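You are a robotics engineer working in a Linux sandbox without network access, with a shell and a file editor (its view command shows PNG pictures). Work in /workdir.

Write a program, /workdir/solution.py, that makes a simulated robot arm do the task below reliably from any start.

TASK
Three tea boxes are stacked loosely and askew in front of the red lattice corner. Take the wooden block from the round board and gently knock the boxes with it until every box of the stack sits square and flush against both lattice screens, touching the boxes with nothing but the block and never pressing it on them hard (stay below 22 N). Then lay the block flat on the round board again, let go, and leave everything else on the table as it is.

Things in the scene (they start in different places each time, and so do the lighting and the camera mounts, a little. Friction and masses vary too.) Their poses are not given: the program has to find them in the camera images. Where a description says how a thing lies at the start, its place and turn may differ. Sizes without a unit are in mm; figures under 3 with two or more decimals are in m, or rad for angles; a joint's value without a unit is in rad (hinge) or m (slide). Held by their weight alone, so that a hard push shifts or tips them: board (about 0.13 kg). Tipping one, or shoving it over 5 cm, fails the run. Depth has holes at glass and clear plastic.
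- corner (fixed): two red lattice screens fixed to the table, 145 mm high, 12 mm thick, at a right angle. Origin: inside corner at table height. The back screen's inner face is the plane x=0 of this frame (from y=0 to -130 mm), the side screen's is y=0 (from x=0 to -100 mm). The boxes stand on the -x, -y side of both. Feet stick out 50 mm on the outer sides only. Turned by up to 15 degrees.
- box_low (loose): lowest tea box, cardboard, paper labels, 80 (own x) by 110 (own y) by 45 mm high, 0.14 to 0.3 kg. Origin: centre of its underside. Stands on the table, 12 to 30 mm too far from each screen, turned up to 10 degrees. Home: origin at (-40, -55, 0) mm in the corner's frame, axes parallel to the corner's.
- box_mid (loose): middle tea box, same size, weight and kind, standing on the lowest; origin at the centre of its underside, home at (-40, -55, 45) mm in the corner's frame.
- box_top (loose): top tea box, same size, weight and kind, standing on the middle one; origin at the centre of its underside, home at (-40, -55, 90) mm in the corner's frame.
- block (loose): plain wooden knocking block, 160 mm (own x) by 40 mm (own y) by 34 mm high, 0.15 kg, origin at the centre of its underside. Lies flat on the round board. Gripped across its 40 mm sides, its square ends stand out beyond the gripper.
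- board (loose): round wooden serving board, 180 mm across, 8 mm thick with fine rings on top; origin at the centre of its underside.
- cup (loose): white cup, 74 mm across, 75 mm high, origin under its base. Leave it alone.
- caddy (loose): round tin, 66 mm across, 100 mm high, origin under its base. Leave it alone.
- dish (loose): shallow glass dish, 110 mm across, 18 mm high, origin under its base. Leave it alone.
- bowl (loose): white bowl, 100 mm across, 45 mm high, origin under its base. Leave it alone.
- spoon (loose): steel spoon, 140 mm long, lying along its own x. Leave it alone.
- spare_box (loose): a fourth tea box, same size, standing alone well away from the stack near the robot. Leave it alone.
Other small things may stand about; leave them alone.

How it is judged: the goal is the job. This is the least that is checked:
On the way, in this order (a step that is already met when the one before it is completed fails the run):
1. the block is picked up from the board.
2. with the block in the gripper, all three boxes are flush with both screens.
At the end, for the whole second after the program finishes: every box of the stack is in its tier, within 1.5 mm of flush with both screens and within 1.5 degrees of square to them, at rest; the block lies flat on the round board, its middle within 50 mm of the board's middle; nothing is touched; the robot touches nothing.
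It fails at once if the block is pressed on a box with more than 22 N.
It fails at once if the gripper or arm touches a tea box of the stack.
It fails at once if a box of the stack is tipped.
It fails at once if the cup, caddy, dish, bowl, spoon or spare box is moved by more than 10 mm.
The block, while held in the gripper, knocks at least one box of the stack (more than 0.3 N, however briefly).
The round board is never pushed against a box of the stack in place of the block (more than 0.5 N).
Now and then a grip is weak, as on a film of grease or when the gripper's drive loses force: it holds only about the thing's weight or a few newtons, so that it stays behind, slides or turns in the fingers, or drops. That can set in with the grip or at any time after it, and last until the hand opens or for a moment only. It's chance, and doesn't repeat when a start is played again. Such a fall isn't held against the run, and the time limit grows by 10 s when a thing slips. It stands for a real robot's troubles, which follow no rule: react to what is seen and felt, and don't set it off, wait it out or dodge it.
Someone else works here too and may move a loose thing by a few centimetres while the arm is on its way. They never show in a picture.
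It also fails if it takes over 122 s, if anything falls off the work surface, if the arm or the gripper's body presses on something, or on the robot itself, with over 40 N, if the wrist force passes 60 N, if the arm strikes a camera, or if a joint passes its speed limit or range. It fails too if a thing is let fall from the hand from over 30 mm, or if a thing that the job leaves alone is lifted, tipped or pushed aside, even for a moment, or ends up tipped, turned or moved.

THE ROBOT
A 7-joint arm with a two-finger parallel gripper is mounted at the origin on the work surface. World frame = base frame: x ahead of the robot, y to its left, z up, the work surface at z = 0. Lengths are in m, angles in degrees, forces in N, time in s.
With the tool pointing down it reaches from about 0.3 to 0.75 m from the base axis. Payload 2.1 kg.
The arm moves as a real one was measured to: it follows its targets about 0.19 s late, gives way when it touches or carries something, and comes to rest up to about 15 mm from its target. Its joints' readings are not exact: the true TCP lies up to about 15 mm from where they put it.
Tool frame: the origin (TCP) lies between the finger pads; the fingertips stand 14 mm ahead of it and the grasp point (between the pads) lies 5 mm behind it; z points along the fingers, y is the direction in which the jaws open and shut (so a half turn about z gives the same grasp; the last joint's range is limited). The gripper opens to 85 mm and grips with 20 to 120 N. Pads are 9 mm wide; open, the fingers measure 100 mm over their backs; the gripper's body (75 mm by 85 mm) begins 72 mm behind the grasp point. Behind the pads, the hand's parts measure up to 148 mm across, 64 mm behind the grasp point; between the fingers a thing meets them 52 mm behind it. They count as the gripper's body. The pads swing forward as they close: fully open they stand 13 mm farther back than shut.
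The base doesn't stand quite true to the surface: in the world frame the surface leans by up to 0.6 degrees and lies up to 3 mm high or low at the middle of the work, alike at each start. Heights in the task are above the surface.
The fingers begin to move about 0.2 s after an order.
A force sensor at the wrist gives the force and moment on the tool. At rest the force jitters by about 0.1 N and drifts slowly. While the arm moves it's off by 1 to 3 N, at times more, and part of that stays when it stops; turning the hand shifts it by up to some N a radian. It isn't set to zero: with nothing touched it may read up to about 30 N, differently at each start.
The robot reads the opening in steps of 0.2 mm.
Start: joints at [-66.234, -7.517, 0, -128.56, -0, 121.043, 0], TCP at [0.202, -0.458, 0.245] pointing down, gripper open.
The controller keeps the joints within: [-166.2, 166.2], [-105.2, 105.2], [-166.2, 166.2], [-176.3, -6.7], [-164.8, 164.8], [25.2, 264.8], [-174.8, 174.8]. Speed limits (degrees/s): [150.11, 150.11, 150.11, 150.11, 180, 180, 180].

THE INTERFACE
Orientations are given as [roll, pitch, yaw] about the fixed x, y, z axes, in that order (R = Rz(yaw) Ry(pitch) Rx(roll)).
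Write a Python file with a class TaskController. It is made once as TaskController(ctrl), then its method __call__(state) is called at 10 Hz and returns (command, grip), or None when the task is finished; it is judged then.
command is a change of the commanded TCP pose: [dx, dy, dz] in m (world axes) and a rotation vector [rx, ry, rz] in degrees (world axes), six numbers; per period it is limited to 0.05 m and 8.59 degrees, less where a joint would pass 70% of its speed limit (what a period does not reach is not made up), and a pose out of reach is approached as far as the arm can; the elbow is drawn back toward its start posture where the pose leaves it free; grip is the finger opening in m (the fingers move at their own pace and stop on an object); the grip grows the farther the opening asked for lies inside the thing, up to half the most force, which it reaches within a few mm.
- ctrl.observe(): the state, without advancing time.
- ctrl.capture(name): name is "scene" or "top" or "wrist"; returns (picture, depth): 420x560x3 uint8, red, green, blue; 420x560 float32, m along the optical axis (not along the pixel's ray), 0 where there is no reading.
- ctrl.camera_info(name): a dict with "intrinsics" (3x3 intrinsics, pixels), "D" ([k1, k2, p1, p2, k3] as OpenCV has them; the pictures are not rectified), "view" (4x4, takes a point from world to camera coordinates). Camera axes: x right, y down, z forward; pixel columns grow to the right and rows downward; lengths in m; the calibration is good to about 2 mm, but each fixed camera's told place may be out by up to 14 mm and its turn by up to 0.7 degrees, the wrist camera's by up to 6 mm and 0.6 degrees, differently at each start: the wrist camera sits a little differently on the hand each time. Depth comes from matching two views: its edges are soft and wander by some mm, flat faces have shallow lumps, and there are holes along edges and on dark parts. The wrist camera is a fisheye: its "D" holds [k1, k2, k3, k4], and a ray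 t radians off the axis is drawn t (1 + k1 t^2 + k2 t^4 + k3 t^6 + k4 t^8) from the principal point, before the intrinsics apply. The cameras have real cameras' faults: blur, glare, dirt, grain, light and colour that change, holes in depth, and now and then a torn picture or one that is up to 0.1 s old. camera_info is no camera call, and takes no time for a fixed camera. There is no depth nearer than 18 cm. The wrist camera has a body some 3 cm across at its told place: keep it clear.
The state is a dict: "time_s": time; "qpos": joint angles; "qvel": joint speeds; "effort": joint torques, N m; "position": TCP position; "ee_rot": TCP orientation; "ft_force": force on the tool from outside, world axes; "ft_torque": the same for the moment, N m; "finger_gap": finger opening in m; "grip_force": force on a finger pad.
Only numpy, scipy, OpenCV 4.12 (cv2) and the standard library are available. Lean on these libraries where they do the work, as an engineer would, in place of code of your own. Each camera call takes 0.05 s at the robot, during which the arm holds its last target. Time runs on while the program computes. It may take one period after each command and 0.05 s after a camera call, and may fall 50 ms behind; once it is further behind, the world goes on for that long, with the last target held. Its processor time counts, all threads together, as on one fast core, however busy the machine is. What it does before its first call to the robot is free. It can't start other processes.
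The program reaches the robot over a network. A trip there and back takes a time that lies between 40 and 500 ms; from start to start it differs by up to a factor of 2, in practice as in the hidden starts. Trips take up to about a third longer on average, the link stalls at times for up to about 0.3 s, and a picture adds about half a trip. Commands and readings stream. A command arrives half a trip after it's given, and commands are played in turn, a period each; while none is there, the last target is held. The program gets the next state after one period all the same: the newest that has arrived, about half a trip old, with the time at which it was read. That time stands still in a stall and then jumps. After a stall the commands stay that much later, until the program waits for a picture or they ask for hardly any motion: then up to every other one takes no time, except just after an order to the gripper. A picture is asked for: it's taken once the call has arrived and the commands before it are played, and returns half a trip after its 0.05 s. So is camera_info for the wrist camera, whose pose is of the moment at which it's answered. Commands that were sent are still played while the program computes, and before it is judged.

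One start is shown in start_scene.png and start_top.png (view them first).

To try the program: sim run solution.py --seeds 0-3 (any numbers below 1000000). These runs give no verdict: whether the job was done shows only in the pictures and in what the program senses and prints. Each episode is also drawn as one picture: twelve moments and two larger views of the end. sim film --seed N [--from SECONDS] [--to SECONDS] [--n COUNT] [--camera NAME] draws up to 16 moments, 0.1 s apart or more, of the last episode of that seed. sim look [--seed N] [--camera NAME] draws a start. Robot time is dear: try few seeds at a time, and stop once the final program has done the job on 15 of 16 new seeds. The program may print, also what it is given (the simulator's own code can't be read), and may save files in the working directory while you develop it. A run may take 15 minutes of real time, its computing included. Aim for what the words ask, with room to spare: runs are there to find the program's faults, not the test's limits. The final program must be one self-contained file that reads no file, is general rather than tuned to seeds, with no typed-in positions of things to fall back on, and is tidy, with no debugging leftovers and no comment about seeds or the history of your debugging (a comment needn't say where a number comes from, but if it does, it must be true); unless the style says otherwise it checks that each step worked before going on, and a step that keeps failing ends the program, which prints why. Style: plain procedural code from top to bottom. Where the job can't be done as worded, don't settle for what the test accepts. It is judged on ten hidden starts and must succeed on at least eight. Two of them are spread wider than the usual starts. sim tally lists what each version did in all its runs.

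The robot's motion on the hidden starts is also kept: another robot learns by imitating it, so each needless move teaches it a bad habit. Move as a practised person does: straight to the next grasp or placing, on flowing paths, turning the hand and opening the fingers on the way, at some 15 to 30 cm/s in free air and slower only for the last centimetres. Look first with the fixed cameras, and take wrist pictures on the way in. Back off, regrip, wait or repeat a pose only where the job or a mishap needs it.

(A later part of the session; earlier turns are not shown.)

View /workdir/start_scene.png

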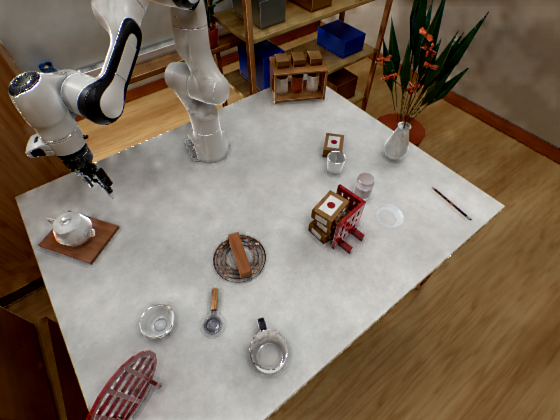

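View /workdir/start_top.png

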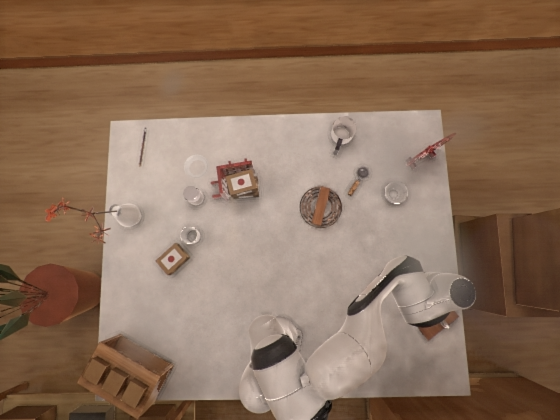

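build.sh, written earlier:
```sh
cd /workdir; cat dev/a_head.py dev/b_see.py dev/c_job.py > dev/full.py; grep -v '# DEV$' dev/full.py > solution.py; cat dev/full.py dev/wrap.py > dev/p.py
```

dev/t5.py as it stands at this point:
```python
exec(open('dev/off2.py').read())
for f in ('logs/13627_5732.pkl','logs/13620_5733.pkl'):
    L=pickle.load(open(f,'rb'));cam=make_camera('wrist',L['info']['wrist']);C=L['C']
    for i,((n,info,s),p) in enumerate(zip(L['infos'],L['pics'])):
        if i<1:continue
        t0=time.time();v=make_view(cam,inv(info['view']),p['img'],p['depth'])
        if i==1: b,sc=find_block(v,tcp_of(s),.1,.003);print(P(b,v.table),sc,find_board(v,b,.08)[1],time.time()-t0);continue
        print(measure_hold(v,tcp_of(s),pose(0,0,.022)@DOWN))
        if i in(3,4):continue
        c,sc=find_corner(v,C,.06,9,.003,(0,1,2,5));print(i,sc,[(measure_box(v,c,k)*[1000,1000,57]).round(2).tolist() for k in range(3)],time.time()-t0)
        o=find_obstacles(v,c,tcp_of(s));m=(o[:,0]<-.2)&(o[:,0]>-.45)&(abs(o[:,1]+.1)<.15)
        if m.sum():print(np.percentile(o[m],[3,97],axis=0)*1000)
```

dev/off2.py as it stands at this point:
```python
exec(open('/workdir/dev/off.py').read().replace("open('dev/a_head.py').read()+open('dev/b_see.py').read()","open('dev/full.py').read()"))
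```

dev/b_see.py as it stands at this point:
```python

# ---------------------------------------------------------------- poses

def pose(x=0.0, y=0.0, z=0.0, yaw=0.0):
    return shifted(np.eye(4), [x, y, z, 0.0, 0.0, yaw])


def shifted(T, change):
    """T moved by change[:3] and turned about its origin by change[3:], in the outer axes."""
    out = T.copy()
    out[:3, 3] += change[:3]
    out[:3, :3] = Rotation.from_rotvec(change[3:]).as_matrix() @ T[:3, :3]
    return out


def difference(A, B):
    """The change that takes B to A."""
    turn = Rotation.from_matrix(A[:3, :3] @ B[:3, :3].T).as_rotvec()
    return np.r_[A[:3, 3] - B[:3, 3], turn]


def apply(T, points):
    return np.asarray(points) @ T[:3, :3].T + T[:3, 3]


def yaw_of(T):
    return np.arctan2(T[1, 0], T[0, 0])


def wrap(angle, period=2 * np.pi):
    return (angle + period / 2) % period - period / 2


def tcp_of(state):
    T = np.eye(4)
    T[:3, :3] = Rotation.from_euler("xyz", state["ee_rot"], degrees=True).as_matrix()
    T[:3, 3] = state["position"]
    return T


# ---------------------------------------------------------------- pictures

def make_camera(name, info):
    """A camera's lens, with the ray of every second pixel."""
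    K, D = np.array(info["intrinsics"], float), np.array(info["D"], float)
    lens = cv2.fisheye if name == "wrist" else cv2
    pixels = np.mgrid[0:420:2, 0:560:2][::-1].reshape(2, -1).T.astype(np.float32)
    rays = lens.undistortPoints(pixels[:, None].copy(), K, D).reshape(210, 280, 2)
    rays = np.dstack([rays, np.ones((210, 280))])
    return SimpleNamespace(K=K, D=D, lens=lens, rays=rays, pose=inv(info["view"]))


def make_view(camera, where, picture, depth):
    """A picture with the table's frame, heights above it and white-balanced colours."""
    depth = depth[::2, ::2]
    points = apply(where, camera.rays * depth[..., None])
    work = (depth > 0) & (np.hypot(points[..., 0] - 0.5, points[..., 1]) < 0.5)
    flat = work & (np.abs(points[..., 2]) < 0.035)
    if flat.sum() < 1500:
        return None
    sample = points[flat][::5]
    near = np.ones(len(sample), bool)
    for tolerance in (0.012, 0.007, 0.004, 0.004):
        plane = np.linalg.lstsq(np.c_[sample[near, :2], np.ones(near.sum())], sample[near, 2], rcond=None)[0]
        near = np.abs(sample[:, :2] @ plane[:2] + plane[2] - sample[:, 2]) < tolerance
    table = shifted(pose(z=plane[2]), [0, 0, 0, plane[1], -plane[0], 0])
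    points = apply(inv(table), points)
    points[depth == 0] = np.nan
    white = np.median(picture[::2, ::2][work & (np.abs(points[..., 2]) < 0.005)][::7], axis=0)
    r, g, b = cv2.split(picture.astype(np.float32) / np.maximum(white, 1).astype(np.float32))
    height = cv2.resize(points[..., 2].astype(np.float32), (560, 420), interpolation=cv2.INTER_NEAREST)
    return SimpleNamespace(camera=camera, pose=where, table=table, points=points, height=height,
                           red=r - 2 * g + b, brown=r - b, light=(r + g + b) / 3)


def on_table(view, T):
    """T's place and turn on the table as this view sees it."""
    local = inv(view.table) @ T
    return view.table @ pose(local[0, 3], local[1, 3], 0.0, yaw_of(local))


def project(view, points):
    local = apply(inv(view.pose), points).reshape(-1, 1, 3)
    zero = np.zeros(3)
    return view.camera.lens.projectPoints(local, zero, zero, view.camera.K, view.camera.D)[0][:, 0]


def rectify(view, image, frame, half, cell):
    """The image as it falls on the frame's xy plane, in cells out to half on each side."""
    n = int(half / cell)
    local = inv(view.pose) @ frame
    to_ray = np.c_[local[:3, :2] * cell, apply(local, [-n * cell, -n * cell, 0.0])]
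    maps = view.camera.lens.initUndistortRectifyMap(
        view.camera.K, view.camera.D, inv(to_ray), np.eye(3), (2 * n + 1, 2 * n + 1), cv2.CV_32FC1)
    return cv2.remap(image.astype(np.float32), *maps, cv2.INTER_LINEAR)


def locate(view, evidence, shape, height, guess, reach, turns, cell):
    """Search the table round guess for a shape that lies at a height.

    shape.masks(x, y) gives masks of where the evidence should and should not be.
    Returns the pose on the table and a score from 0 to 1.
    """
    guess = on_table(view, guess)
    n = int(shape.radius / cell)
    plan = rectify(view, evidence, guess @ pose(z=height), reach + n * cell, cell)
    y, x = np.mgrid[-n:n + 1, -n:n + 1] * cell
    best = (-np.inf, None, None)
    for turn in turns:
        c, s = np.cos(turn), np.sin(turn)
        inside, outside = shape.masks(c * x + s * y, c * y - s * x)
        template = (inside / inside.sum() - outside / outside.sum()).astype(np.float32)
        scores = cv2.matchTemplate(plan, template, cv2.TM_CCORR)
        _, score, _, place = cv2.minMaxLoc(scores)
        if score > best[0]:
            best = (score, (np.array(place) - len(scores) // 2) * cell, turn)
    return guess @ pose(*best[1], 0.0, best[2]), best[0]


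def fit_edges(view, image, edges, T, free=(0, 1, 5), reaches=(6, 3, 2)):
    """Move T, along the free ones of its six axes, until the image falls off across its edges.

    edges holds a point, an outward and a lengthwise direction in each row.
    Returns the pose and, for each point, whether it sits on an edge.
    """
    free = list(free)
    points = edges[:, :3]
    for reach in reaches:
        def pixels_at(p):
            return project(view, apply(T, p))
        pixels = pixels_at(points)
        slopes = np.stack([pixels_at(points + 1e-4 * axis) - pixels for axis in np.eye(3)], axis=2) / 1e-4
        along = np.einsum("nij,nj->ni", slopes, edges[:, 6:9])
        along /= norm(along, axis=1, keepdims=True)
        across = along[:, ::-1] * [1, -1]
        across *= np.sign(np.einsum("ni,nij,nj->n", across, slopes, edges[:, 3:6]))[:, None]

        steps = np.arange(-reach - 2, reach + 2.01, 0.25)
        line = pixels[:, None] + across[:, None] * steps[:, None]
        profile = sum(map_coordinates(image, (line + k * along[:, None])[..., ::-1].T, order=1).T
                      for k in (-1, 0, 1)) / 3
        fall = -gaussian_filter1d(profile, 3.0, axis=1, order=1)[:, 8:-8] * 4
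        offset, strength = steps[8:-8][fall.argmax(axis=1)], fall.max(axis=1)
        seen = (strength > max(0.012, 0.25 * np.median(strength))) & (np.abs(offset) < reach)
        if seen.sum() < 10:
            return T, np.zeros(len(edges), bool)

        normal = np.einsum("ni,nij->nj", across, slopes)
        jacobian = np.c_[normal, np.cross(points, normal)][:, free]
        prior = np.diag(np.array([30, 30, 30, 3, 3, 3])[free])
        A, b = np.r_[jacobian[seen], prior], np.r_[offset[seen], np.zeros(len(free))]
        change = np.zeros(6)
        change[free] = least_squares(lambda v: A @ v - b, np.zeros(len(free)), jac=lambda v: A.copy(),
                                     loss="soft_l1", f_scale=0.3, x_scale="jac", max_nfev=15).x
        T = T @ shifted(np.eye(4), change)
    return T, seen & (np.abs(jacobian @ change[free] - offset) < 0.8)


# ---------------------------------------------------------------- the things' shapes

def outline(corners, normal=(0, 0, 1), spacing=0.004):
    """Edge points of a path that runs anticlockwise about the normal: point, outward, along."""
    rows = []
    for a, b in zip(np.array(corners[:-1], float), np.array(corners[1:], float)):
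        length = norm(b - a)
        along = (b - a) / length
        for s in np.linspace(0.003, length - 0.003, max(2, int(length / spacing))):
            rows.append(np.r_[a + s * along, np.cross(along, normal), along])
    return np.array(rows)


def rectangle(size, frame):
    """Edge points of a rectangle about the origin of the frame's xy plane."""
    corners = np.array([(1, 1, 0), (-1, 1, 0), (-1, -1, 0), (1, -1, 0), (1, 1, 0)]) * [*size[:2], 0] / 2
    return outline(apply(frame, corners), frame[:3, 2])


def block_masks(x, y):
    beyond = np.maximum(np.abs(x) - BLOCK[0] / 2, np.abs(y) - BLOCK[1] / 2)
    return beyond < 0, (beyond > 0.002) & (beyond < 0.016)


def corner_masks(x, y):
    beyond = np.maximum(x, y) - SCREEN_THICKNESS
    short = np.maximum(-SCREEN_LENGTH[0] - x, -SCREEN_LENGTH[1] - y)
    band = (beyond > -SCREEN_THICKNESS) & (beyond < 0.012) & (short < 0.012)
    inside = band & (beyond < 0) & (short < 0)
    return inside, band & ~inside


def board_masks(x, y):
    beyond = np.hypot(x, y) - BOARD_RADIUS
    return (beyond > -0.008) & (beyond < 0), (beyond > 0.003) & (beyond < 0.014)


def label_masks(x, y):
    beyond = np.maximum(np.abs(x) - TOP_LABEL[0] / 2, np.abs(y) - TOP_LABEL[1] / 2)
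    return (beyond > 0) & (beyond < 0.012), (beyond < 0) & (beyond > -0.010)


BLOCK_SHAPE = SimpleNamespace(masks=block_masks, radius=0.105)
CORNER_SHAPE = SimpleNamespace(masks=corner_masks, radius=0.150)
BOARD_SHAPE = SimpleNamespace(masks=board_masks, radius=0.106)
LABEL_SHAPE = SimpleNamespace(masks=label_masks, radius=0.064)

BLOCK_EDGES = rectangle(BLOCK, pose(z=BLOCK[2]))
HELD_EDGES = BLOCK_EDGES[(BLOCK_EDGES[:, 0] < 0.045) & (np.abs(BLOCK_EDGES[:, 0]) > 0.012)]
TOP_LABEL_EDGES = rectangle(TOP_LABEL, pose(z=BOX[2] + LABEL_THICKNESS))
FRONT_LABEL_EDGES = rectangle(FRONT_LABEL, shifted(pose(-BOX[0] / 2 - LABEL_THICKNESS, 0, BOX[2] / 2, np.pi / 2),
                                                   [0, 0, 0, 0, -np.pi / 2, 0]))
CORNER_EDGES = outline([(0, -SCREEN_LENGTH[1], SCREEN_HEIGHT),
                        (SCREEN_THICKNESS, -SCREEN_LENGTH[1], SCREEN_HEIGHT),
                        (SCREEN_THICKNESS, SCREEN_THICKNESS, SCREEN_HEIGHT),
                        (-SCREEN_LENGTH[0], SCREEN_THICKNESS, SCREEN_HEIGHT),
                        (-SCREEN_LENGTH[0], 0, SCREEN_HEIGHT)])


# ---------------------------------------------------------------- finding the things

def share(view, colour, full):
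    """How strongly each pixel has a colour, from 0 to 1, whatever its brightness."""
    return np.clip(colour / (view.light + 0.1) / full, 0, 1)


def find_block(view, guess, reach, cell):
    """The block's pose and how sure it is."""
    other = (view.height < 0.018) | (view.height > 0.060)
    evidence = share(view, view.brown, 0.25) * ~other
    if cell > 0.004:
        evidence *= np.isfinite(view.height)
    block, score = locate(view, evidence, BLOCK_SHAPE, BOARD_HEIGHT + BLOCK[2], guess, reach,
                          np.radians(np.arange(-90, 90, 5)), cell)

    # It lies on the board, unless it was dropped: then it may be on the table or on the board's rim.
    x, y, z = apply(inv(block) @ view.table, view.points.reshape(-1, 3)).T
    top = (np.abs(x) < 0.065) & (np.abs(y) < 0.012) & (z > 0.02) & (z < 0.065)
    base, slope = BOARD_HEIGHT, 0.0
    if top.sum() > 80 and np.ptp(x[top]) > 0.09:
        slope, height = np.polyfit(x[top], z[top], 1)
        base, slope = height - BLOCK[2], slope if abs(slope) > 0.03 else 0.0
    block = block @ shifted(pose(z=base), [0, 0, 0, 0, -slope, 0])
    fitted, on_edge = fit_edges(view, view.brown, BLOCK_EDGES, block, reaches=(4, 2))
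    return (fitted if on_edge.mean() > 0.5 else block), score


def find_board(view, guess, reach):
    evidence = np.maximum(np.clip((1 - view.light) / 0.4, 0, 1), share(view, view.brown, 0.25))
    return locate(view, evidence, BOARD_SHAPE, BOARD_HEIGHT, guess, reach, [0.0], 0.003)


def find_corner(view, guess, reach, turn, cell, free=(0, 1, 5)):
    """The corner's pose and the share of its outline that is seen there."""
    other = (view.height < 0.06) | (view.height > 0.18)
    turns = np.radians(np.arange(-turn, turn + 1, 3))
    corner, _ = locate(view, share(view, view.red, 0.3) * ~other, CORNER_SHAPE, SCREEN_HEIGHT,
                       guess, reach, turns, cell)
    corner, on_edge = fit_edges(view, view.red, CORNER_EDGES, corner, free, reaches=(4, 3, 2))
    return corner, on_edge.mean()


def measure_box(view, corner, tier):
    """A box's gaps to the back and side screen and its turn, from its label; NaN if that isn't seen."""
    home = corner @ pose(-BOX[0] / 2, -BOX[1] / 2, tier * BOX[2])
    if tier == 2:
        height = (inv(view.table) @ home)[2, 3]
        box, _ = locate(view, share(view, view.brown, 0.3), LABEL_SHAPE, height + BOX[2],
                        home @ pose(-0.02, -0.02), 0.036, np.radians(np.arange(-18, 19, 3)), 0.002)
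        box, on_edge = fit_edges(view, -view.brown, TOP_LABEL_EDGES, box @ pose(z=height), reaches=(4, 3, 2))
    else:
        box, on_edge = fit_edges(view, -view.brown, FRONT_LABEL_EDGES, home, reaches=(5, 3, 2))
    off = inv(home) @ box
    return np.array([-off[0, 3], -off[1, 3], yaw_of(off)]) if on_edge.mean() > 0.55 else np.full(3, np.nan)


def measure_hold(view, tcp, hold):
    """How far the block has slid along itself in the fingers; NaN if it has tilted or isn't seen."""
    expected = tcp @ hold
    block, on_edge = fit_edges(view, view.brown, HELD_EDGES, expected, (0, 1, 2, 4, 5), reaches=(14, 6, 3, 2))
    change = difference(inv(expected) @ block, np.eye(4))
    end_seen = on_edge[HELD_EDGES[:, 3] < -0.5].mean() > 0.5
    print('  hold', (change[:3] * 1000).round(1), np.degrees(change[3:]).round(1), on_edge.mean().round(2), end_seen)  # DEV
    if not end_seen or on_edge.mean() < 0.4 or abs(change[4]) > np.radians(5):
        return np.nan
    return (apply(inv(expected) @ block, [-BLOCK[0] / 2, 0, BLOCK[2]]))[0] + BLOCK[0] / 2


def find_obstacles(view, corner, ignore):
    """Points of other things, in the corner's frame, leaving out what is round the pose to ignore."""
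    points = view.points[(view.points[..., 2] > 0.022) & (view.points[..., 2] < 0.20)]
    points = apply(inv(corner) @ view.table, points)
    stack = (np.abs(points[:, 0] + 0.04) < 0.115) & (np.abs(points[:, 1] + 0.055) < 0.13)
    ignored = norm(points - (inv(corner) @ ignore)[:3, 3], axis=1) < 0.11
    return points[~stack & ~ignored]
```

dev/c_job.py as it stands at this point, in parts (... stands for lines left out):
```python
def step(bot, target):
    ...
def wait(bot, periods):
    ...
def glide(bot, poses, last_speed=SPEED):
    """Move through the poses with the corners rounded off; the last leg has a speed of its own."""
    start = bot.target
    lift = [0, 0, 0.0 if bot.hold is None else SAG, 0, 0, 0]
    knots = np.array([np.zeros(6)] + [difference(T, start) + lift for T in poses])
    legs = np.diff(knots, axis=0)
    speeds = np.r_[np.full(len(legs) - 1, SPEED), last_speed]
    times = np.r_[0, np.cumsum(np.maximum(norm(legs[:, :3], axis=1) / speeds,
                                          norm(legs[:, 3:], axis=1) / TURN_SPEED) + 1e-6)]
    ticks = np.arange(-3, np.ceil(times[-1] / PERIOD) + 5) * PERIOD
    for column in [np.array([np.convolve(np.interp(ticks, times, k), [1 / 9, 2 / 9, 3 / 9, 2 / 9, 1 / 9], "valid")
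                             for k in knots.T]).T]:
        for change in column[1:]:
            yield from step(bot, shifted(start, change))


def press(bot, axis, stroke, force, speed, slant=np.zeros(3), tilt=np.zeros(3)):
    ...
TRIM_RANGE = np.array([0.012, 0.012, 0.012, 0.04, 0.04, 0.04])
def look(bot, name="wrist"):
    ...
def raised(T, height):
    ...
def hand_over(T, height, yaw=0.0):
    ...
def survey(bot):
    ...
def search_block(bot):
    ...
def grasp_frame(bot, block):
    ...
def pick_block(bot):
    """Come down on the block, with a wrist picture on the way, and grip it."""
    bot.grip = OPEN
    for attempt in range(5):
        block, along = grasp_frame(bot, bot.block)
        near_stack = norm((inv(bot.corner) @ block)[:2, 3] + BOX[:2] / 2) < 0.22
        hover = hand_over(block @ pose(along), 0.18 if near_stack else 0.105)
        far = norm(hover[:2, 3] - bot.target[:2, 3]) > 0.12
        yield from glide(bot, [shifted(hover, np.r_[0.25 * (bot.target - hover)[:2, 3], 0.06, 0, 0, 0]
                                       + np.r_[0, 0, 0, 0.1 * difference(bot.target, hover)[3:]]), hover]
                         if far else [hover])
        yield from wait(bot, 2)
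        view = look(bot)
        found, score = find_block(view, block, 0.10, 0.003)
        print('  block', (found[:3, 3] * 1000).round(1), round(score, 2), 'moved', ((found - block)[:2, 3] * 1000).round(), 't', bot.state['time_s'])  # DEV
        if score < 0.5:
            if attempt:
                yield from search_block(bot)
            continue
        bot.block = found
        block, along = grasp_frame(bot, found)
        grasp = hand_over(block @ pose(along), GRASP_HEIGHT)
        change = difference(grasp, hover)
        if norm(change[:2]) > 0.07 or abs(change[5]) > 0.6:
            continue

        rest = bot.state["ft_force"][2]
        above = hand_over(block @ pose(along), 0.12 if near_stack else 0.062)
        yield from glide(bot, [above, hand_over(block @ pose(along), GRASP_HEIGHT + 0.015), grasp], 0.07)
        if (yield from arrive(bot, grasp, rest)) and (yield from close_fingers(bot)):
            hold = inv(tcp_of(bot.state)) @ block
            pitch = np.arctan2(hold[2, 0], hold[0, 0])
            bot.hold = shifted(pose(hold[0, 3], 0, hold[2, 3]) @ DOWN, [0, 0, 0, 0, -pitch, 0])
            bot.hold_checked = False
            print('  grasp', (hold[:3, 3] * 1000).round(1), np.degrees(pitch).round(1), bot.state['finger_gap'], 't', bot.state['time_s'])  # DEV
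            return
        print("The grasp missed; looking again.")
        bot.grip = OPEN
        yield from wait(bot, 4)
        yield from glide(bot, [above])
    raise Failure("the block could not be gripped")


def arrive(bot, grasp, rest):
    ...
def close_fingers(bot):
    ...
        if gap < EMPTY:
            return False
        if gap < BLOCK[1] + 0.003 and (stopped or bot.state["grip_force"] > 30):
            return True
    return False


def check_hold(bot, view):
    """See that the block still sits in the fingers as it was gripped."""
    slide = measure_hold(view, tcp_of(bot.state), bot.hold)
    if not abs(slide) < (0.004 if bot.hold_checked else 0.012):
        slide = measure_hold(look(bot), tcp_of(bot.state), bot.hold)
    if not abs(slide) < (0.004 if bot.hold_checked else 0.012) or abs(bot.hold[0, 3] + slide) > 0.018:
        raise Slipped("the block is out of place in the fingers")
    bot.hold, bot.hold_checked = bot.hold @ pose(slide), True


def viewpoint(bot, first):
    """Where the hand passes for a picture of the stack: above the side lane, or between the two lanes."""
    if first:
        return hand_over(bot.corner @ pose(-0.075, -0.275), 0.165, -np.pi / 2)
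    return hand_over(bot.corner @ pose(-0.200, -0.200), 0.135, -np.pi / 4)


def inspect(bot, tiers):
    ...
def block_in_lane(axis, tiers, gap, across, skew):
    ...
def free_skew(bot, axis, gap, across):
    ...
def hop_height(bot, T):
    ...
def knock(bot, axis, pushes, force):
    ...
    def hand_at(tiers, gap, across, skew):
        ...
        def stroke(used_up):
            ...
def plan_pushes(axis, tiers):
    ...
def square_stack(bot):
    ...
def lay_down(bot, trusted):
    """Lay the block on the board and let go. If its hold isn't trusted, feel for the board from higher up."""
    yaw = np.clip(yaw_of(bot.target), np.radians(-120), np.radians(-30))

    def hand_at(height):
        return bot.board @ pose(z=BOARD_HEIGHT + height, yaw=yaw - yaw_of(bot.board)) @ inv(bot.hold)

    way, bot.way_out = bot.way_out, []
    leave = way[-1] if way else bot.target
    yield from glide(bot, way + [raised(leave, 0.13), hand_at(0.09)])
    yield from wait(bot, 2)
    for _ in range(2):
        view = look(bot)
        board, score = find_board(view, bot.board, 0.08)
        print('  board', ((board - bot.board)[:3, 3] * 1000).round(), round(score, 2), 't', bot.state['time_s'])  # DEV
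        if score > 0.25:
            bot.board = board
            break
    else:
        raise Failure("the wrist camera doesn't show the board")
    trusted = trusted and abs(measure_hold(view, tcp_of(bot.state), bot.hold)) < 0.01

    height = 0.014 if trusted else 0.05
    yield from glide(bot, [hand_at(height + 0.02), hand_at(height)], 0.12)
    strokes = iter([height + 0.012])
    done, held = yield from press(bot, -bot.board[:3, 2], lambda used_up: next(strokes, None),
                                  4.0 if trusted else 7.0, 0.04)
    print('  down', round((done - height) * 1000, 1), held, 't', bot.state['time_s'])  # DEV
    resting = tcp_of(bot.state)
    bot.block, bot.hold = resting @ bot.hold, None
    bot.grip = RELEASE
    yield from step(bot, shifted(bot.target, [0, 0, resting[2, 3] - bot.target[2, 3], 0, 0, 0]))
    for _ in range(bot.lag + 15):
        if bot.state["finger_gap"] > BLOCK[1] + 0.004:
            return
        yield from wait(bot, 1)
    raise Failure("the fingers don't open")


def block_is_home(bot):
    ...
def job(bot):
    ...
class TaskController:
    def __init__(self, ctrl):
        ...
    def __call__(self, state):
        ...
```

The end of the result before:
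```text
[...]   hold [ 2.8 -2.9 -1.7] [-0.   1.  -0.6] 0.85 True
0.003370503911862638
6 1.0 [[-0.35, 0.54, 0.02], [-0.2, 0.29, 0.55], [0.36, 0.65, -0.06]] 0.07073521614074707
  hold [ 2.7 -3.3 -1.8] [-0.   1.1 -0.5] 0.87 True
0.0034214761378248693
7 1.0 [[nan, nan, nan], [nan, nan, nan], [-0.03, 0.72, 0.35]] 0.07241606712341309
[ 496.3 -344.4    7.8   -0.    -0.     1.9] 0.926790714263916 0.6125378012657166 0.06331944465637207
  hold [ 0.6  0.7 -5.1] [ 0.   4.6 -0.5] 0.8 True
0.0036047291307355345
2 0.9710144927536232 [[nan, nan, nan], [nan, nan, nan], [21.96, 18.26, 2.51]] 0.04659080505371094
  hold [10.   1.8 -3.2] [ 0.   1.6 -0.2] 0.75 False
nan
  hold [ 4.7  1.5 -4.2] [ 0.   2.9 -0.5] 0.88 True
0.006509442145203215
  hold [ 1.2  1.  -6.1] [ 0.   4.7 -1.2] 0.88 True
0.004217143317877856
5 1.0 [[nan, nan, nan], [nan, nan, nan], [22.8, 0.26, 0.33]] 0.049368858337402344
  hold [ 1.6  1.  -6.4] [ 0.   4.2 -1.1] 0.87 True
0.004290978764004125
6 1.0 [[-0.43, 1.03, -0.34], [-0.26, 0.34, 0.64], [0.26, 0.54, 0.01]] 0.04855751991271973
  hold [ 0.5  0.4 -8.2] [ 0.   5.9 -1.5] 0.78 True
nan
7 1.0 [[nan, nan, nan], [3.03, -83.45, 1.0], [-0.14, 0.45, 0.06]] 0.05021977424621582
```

```bash
cd /workdir; cat > dev/t6.py <<'E'
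exec(open('dev/off2.py').read())
t=[]
for f in ('logs/13627_5732.pkl','logs/13620_5733.pkl'):
    L=pickle.load(open(f,'rb'));cam=make_camera('wrist',L['info']['wrist']);C=L['C']
    for i,((n,info,s),p) in enumerate(zip(L['infos'],L['pics'])):
        if i not in (2,7):continue
        v=make_view(cam,inv(info['view']),p['img'],p['depth'])
        F=tcp_of(s)@pose(0,0,.022)@DOWN@pose(z=.034)
        im=np.dstack([rectify(v,p['img'][...,c],F,.09,.0003) for c in (2,1,0)])[150:450]
        br=rectify(v,v.brown,F,.09,.0003)[150:450]
        t+=[np.clip(im*1.5,0,255).astype(np.uint8),np.dstack([np.clip(br*400+60,0,255).astype(np.uint8)]*3)]
grid(t,2)
E
python3 dev/t6.py
```

View /workdir/dev/a.png

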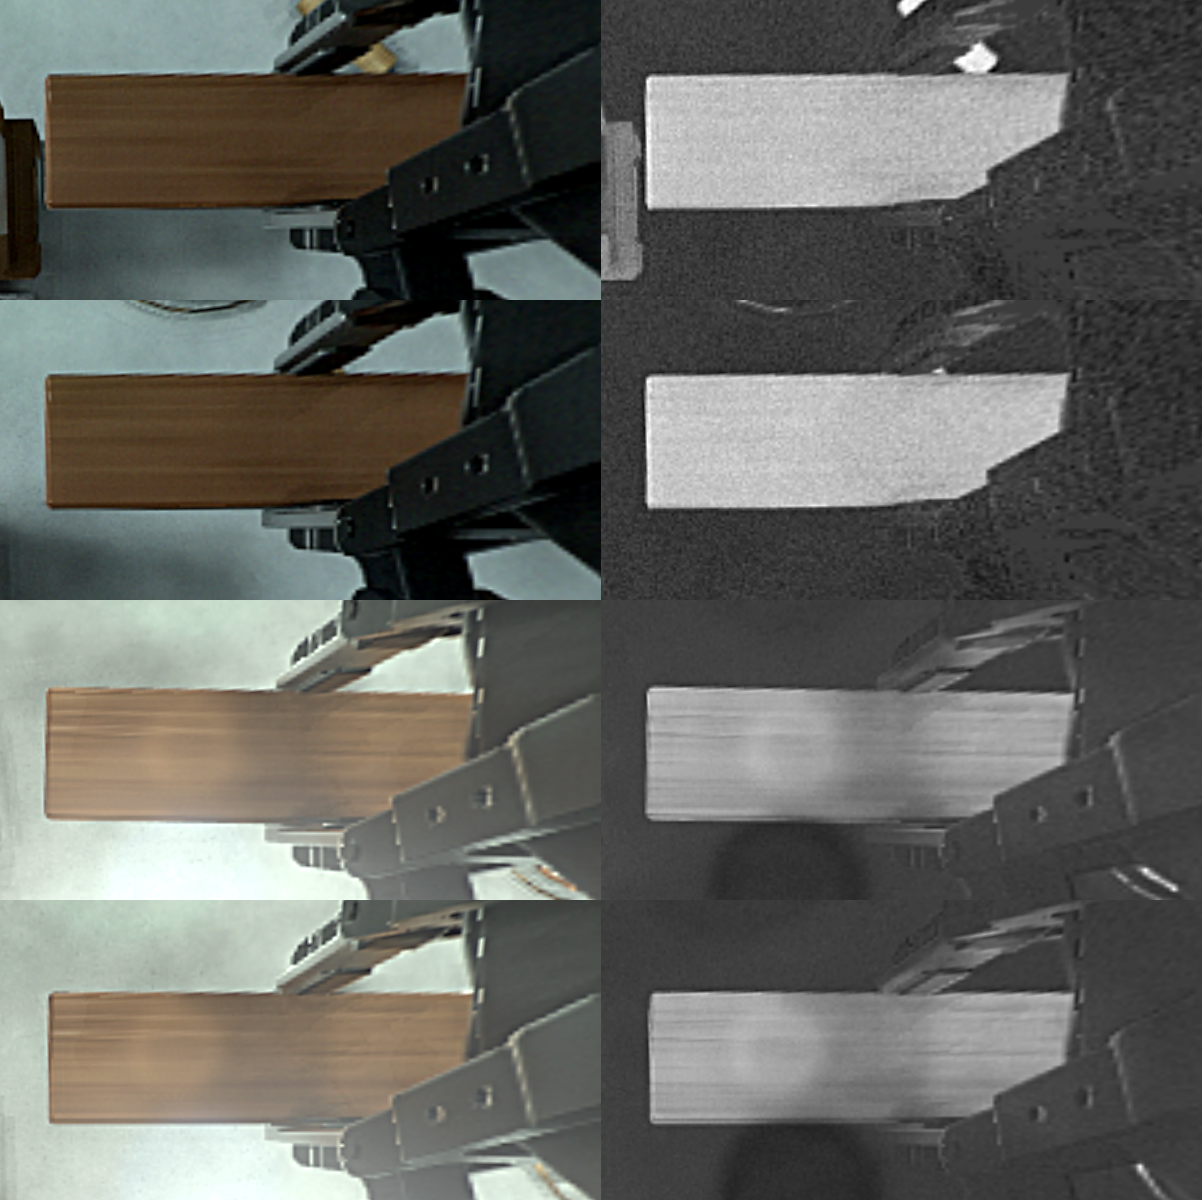

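```bash
cd /workdir; python3 - <<'E'
s=open('dev/b_see.py').read()
s=s.replace("HELD_EDGES = BLOCK_EDGES[(BLOCK_EDGES[:, 0] < 0.045) & (np.abs(BLOCK_EDGES[:, 0]) > 0.012)]","HELD_EDGES = BLOCK_EDGES[BLOCK_EDGES[:, 0] < -0.018]  # the end that the wrist camera has in full view")
a=s.index("def measure_hold");b=s.index("def find_obstacles")
s=s[:a]+'''def measure_hold(view, tcp, hold):
    """How far the block has slid along itself and tilted in the fingers; NaN if it isn't seen there."""
    expected = tcp @ hold
    block, on_edge = fit_edges(view, view.brown, HELD_EDGES, expected, (0, 1, 5), reaches=(14, 6))
    block, on_edge = fit_edges(view, view.brown, HELD_EDGES, block, (0, 1, 4, 5), reaches=(3, 2))
    moved = inv(expected) @ block
    end_seen = on_edge[HELD_EDGES[:, 3] < -0.5].mean() > 0.5
    print('  hold', (moved[:3, 3] * 1000).round(1), np.degrees(difference(moved, np.eye(4))[3:]).round(1), on_edge.mean().round(2), end_seen)  # DEV
    if not end_seen or on_edge.mean() < 0.5:
        return np.nan, np.nan
    return apply(moved, [-BLOCK[0] / 2, 0, BLOCK[2]])[0] + BLOCK[0] / 2, np.arcsin(moved[2, 0])


'''+s[b:]
s=s.replace('''    off = inv(home) @ box
    return np.array([-off[0, 3], -off[1, 3], yaw_of(off)]) if on_edge.mean() > 0.55 else np.full(3, np.nan)
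''','''    off = inv(home) @ box
    if on_edge.mean() < 0.55 or np.any(off[:2, 3] > 0.004):
        return np.full(3, np.nan)
    return np.array([-off[0, 3], -off[1, 3], yaw_of(off)])
''')
open('dev/b_see.py','w').write(s)
s=open('dev/c_job.py').read()
a=s.index("def check_hold");b=s.index("def viewpoint")
s=s[:a]+'''def hold_is_good(bot, view):
    """Whether the block sits in the fingers as it did. The first look after a grasp sets the standard."""
    slide, tilt = measure_hold(view, tcp_of(bot.state), bot.hold)
    if bot.hold_tilt is None:
        good = abs(slide) < 0.012 and abs(tilt) < np.radians(7) and abs(bot.hold[0, 3] + slide) < 0.02
        if good:
            bot.hold, bot.hold_tilt = bot.hold @ pose(slide), tilt
        return good
    return abs(slide) < 0.004 and abs(tilt - bot.hold_tilt) < np.radians(4)


def check_hold(bot, view):
    if not hold_is_good(bot, view) and not hold_is_good(bot, look(bot)):
        raise Slipped("the block is out of place in the fingers")


'''+s[b:]
s=s.replace("bot.hold_checked = False","bot.hold_tilt = None")
s=s.replace("trusted = trusted and abs(measure_hold(view, tcp_of(bot.state), bot.hold)) < 0.01","trusted = trusted and hold_is_good(bot, view)")
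s=s.replace('''    for column in [np.array([np.convolve(np.interp(ticks, times, k), [1 / 9, 2 / 9, 3 / 9, 2 / 9, 1 / 9], "valid")
                             for k in knots.T]).T]:
        for change in column[1:]:
            yield from step(bot, shifted(start, change))
''','''    window = np.array([1, 2, 3, 2, 1]) / 9
    for change in np.transpose([np.convolve(np.interp(ticks, times, k), window, "valid") for k in knots.T]):
        yield from step(bot, shifted(start, change))
''')
open('dev/c_job.py','w').write(s)
E
sh dev/build.sh; python3 dev/t5.py | grep hold; sim run dev/p.py --seeds 1-4
```

```text
  hold [ 3.7 -3.   0. ] [-0.  -0.6 -0.3] 1.0 True
  hold [ 5.8 -2.2 -0. ] [ 0.  -0.9  0.2] 1.0 True
  hold [ 6.2 -3.4 -0. ] [-0.  -1.9 -0.8] 1.0 True
  hold [ 4.  -2.6 -0. ] [-0.  -1.1 -0.3] 1.0 True
  hold [ 3.9 -2.6  0. ] [-0.  -0.9 -0.3] 0.98 True
  hold [ 3.8 -3.1 -0. ] [-0.  -0.6 -0.3] 1.0 True
  hold [3.8 2.  0. ] [ 0.  -0.3  0.8] 0.98 True
  hold [11.9  2.3 -0. ] [ 0.  -1.6  0.3] 0.82 False
  hold [ 7.2  2.  -0. ] [ 0.  -1.3 -0. ] 1.0 True
  hold [ 5.2  1.9 -0. ] [-0.  -1.7 -0.2] 1.0 True
  hold [ 5.6  2.1 -0. ] [-0.  -2.4  0.1] 1.0 True
  hold [ 5.4  2.1 -0. ] [-0.  -1.8  0.1] 0.95 True
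seed 1: ran (100.68 s, 0.6 s of it while the program computed)
  peaks (forces smoothed over 0.04 s; joint_speed as a share of its limit): {'wrist_N': 11.48, 'joint_speed': 0.49}
  printed:
      trip 0.1333 5
      block [ 376.8 -230.     8.1] 0.89 moved [ 11. -30.] t 3.2667
      grasp [-4.4 -4.9 19.9] 0.4 0.0378 t 5.5333
      corner [  6.8 -39.3  -3. ] [-1.6 -0.7  1.5] 0.99 t 7.975
      boxes [[23.73, 16.4, -0.71]]
      hold [-2.4 -2.9 -0. ] [-0.  -1.5 -0.1] 1.0 True
      push 1 (1, 2) skew 0.0 gap 55 past 0.9 True t 11.675
      stroke used up
      hold [ 3.1 -2.4 -0.1] [ 0.  -6.4  0.9] 0.92 True
      hold [ 3.4 -2.5 -0. ] [-0.  -7.2  0.9] 1.0 True
    At 16.6 s the block is out of place in the fingers; gripping it anew.
      board [ 12. -34.   1.] 0.41 t 19.2833
      down -2.1 True t 22.6917
      block [ 369.  -234.6    7.2] 0.94 moved [-4. -4.] t 24.7417
      grasp [ 4.1 -2.5 20.3] -0.3 0.037967999999999995 t 26.7917
      corner [ 2.9  0.5 -1.9] [ 0.1  0.1 -0.6] 0.99 t 29.0417
      boxes [[20.59, 0.99, 0.09]]
      hold [-0.6 -3.  -0. ] [-0.  -0.5 -0.2] 1.0 True
      push 1 (1, 2) skew 0.0 gap 55 past 0.2 True t 32.3917
      stroke used up
      hold [ 3.1 -2.6 -0. ] [-0.  -4.6  0.5] 0.92 True
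      hold [ 3.5 -2.8 -0. ] [ 0.  -5.9  0.4] 0.92 True
    At 37.4 s the block is out of place in the fingers; gripping it anew.
      board [ 0. -0. -1.] 0.55 t 40.0083
      down -12.6 True t 43.2
      block [ 368.8 -233.9    8.4] 0.91 moved [-4. -4.] t 45.2417
      grasp [ 4.9 -1.7 20.3] -0.6 0.0378 t 47.2917
      corner [-0.2 -0.3  0.3] [-0.  0.  0.] 0.94 t 49.5333
      boxes [[20.37, 0.73, -0.06]]
      hold [-0.5 -3.  -0. ] [ 0.  -1.9  0.7] 1.0 True
      push 1 (1, 2) skew 0.0 gap 55 past 2.5 True t 52.9917
      stroke used up
      hold [ 6.  -1.8 -0. ] [ 0.  -6.8  2.3] 0.8 True
      hold [ 6.2 -1.8 -0. ] [ 0.  -7.2  2.4] 0.82 True
    At 57.7 s the block is out of place in the fingers; gripping it anew.
      board [ 4. -2. -0.] 0.55 t 60.3083
      down -3.5 True t 63.6083
      block [ 374.7 -238.5    8.4] 0.93 moved [-3. -6.] t 65.6583
      grasp [ 6.1 -1.  20.1] -0.7 0.0378 t 67.9
      corner [-0.3 -0.   0.4] [ 0.  -0.  -0.1] 0.96 t 70.15
      boxes [[20.28, 0.89, 0.02]]
      hold [-1.3 -3.   0. ] [ 0.  -1.8  0.8] 1.0 True
      push 1 (1, 2) skew 0.0 gap 55 past 2.1 True t 73.8083
      stroke used up
      hold [ 5.4 -1.7  0. ] [ 0.  -5.4  2.1] 0.82 True
      push 1 (0, 1) skew 0.0 gap 55 past 4.5 True t 79.0583
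      corner [-5.8  8.6  3.4] [ 0.2 -0.1  1.1] 0.99 t 81.0
      boxes [[20.63, 0.65, -0.14]]
      hold [ 1.6 -2.1  0. ] [-0.   0.6  0.6] 0.98 True
      stroke used up
      hold [ 1.9 -2.3 -0. ] [-0.   0.4  0.5] 1.0 True
      push 0 (0, 1) skew 0.0 gap 55 past 8.8 True t 86.5333
      stroke used up
      hold [ 2.  -2.2 -0. ] [-0.   0.2  0.4] 1.0 True
      push 0 (1, 2) skew 0.0 gap 34 past 8.5 True t 91.375
      corner [ 8.7 -1.2  1.1] [ 0.1 -0.2 -0.9] 0.99 t 93.425
      boxes [[0.2, 0.86, 0.66], [-0.15, 0.71, 0.36], [0.56, 0.83, -0.24]]
      hold [ 1.8 -2.2 -0. ] [-0.   0.2  0.6] 0.92 True
    All three boxes are flush and square.
      board [ 4. -2.  0.] 0.56 t 95.0417
      hold [ 1.1 -2.3 -0. ] [-0.   1.3  0.1] 0.82 True
      down -2.7 True t 97.3417
      home 7 0.91 0.67 t 99.1833
    The block is back on its board.
    LOG /workdir/logs/14460_10963.pkl
seed 2: ran (43.57 s, 0.12 s of it while the program computed)
  peaks (forces smoothed over 0.04 s; joint_speed as a share of its limit): {'wrist_N': 14.3, 'joint_speed': 0.49}
  printed:
      trip 0.1 5
      block [ 497.8 -346.    10.8] 0.95 moved [ -3. -16.] t 2.8833
      grasp [ 2.2  4.  19.4] -0.3 0.0378 t 4.7833
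      corner [ -5.6 -16.8   1. ] [-1.1 -1.3  0.6] 0.97 t 7.4583
      boxes [[22.01, 18.44, 2.56]]
      hold [1.7 2.5 0. ] [ 0.  -0.8  1.8] 1.0 True
      push 1 (1, 2) skew 15.0 gap 55 past -3.6 True t 10.6583
      stroke used up
      hold [0.8 2.6 0. ] [ 0.  -1.   2.1] 0.92 True
      push 1 (0, 1) skew 15.0 gap 55 past 0.6 True t 15.525
      corner [-2.9 12.3  5.4] [ 0.5 -0.1  1.5] 1.0 t 17.5917
      boxes [[15.38, 4.1, 5.97]]
      hold [ 0.6  2.6 -0. ] [ 0.  -1.3  1.9] 1.0 True
      push 0 (0, 1) skew 0.0 gap 55 past 0.9 True t 22.1917
      push 0 (1, 2) skew 0.0 gap 28 past 2.4 True t 25.6917
      corner [ 5.1 -3.7 -0.2] [ 0.1 -0.  -1.1] 1.0 t 27.7083
      boxes [[-0.39, 1.94, -0.23], [0.39, 0.89, 0.94], [0.97, 3.07, 0.64]]
      hold [0.6 2.5 0. ] [ 0.  -1.2  1.8] 1.0 True
    Not flush yet; gaps to the back and side screen in mm: [[-0.4, 1.9], [0.4, 0.9], [1.0, 3.1]]
      push 1 (1, 2) skew 25.0 gap 19 past -9.9 True t 30.8083
      push 1 (0, 1) skew 25.0 gap 19 past -8.1 True t 33.4083
      corner [-2.7  2.5 -0.1] [-0.1 -0.   0.8] 0.97 t 35.8417
      boxes [[-0.7, 0.36, 0.02], [0.4, 0.24, 0.6], [0.77, 0.34, 0.01]]
      hold [ 0.6  2.5 -0. ] [ 0.  -1.2  1.9] 1.0 True
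    All three boxes are flush and square.
      board [ -3. -15.   2.] 0.51 t 38.3
      hold [ 0.2  2.2 -0. ] [ 0.  -0.7  1.6] 0.82 True
      down -2.0 True t 40.3
      home 5 0.93 0.67 t 42.1
    The block is back on its board.
    LOG /workdir/logs/14383_10966.pkl
seed 3: ran (65.94 s, 0.08 s of it while the program computed)
  peaks (forces smoothed over 0.04 s; joint_speed as a share of its limit): {'wrist_N': 14.01, 'joint_speed': 0.4}
  printed:
      trip 0.125 5
      block [ 357.  -256.6   11.8] 0.89 moved [4. 1.] t 2.8333
      grasp [ 4.9  2.3 19.5] -0.5 0.038304 t 4.825
      corner [ 5.5 -5.4 -2.5] [-1.7 -0.4  0.1] 0.97 t 7.2833
      boxes [[22.03, 19.88, 8.35]]
      hold [ 1.6  1.1 -0. ] [-0.  -4.1  0.4] 0.98 True
      push 1 (1, 2) skew 0.0 gap 55 past 3.0 True t 10.675
      stroke used up
      hold [-2.4  1.2 -0. ] [-0.  -4.3  0.6] 0.85 True
      hold [-2.5  1.1 -0. ] [-0.  -4.   0.5] 0.85 True
    At 16.0 s the block is out of place in the fingers; gripping it anew.
      board [5. 4. 4.] 0.5 t 18.925
      down -3.3 True t 22.225
      block [ 370.6 -275.7   12.1] 0.94 moved [ 0. -3.] t 24.2667
      grasp [ 5.5 -2.2 19.9] -0.7 0.037632 t 26.275
      corner [-1.7  0.9  0.9] [ 0.1 -0.   0.4] 0.99 t 28.725
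      boxes [[20.18, 0.71, 0.28]]
      hold [ 0.9  1.1 -0. ] [ 0.  -3.4  0.6] 1.0 True
      stroke used up
      hold [ 2.9  0.8 -0. ] [-0.  -3.5  0.4] 0.85 True
      push 1 (1, 2) skew 0.0 gap 55 past 2.9 True t 33.4667
      stroke used up
      hold [2.1 0.6 0. ] [-0.  -3.5  0.3] 0.9 True
      push 1 (0, 1) skew 0.0 gap 55 past 4.7 True t 38.7167
      corner [-9.2 12.5  3.7] [ 0.2 -0.2  1.2] 1.0 t 40.675
      boxes [[20.44, 0.45, 0.13]]
      hold [ 1.8  1.4 -0. ] [ 0.  -3.2  0.8] 0.98 True
      stroke used up
      hold [ 2.3  0.9 -0. ] [ 0.  -4.4  0.6] 0.98 True
      push 0 (0, 1) skew 0.0 gap 55 past 6.0 True t 46.575
      stroke used up
      hold [ 2.3  1.  -0. ] [ 0.  -4.5  0.7] 0.98 True
      push 0 (1, 2) skew 0.0 gap 33 past 6.2 True t 51.0167
      corner [12.3 -4.2  2. ] [ 0.1 -0.3 -1.8] 1.0 t 52.9667
      boxes [[0.07, 0.46, 1.24], [-0.27, 0.18, 0.92], [0.6, 0.67, -0.03]]
      hold [ 2.2  0.7 -0. ] [ 0.  -4.1  0.3] 0.92 True
    Not flush yet; gaps to the back and side screen in mm: [[0.1, 0.5], [-0.3, 0.2], [0.6, 0.7]]
      push 0 (0, 1) skew 0.0 gap 19 past -5.4 True t 56.1667
      corner [-2.9  2.2 -0.6] [-0.   0.1  0.6] 1.0 t 58.125
      boxes [[-0.47, -0.04, 1.1], [-0.2, 0.25, 0.51], [0.53, 0.48, -0.06]]
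      hold [ 2.1  0.9 -0. ] [-0.  -4.   0.5] 0.98 True
    All three boxes are flush and square.
      board [ 3. -1.  0.] 0.56 t 60.1833
      hold [ 2.   1.2 -0. ] [ 0.  -3.8  0.9] 0.95 True
      down -1.7 True t 62.5833
      home 2 0.92 0.68 t 64.425
    The block is back on its board.
    LOG /workdir/logs/14412_10967.pkl
seed 4: ran (59.76 s, 0.05 s of it while the program computed)
  peaks (forces smoothed over 0.04 s; joint_speed as a share of its limit): {'wrist_N': 13.84, 'joint_speed': 0.49}
  printed:
      trip 0.1083 5
      block [ 414.8 -357.     7.2] 0.79 moved [  8. -11.] t 2.5333
      grasp [ 3.2  4.5 21.3] -0.2 0.0378 t 4.4333
      corner [  8.  -10.2  -5.6] [-1.3 -0.7  1.4] 1.0 t 7.0417
      boxes [[22.01, 16.12, -2.24]]
      hold [10.1  1.6 -0. ] [ 0.  -3.7  1.1] 0.98 True
      push 1 (1, 2) skew 0.0 gap 55 past 0.8 True t 10.2417
      stroke used up
      hold [ 6.7  1.3 -0. ] [ 0.  -4.5  1. ] 0.9 True
      hold [ 8.3  1.8 -0. ] [ 0.  -4.6  1.4] 0.75 False
    At 14.6 s the block is out of place in the fingers; gripping it anew.
      board [16. -9. -1.] 0.42 t 17.3417
      down -3.0 True t 20.3417
      block [ 416.5 -373.2    6. ] 0.9 moved [ 1. -5.] t 22.2083
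      grasp [ 5.3 -2.7 20.2] -0.5 0.037967999999999995 t 24.1083
      corner [-1.  -0.4 -0.6] [-0.1  0.   0.2] 0.97 t 26.375
      boxes [[17.01, 1.14, 0.75]]
      hold [-0.5  1.3 -0. ] [ 0.  -3.   1.5] 1.0 True
      push 1 (1, 2) skew 25.0 gap 55 past 2.0 True t 29.875
      stroke used up
      hold [ 2.5  1.4 -0. ] [ 0.1 -3.8  1.9] 0.92 True
      push 1 (0, 1) skew 25.0 gap 55 past 3.8 True t 35.55
      corner [ 0.8 10.7  4.6] [ 0.3 -0.3  0.6] 1.0 t 37.925
      boxes [[16.55, 0.34, -0.14]]
      hold [1.2 1.6 0. ] [ 0.  -1.9  1.4] 1.0 True
      push 0 (0, 1) skew 0.0 gap 55 past -0.2 True t 41.8333
      push 0 (1, 2) skew 0.0 gap 30 past 0.8 True t 44.8333
      corner [ 2.  -1.9  0.1] [ 0.1 -0.1 -0.5] 1.0 t 46.7
      boxes [[-0.01, 0.46, 1.1], [-0.28, 0.26, 0.31], [0.52, 0.61, -0.23]]
      hold [ 1.5  1.3 -0. ] [ 0.  -2.8  1.3] 1.0 True
    Not flush yet; gaps to the back and side screen in mm: [[-0.0, 0.5], [-0.3, 0.3], [0.5, 0.6]]
      push 0 (0, 1) skew 0.0 gap 19 past -3.1 True t 50.2
      corner [-0.5 -1.7  0.5] [ 0.   0.  -0.6] 1.0 t 52.0667
      boxes [[-0.42, 0.44, 0.77], [-0.39, 0.5, 0.1], [0.39, 0.84, -0.1]]
      hold [ 1.4  1.2 -0. ] [ 0.  -2.6  1.2] 1.0 True
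    All three boxes are flush and square.
      board [ 0. -0. -0.] 0.46 t 54.3833
      hold [1.1 0.8 0. ] [ 0.  -2.1  0.9] 0.82 True
      down -0.6 True t 56.6917
      home 4 0.91 0.7 t 58.3583
    The block is back on its board.
    LOG /workdir/logs/14407_10968.pkl
seed 1 drawn, picture: /workdir/pics/film_48_1.png
seed 2 drawn, picture: /workdir/pics/film_48_2.png
seed 3 drawn, picture: /workdir/pics/film_48_3.png
seed 4 drawn, picture: /workdir/pics/film_48_4.png
4 run
```

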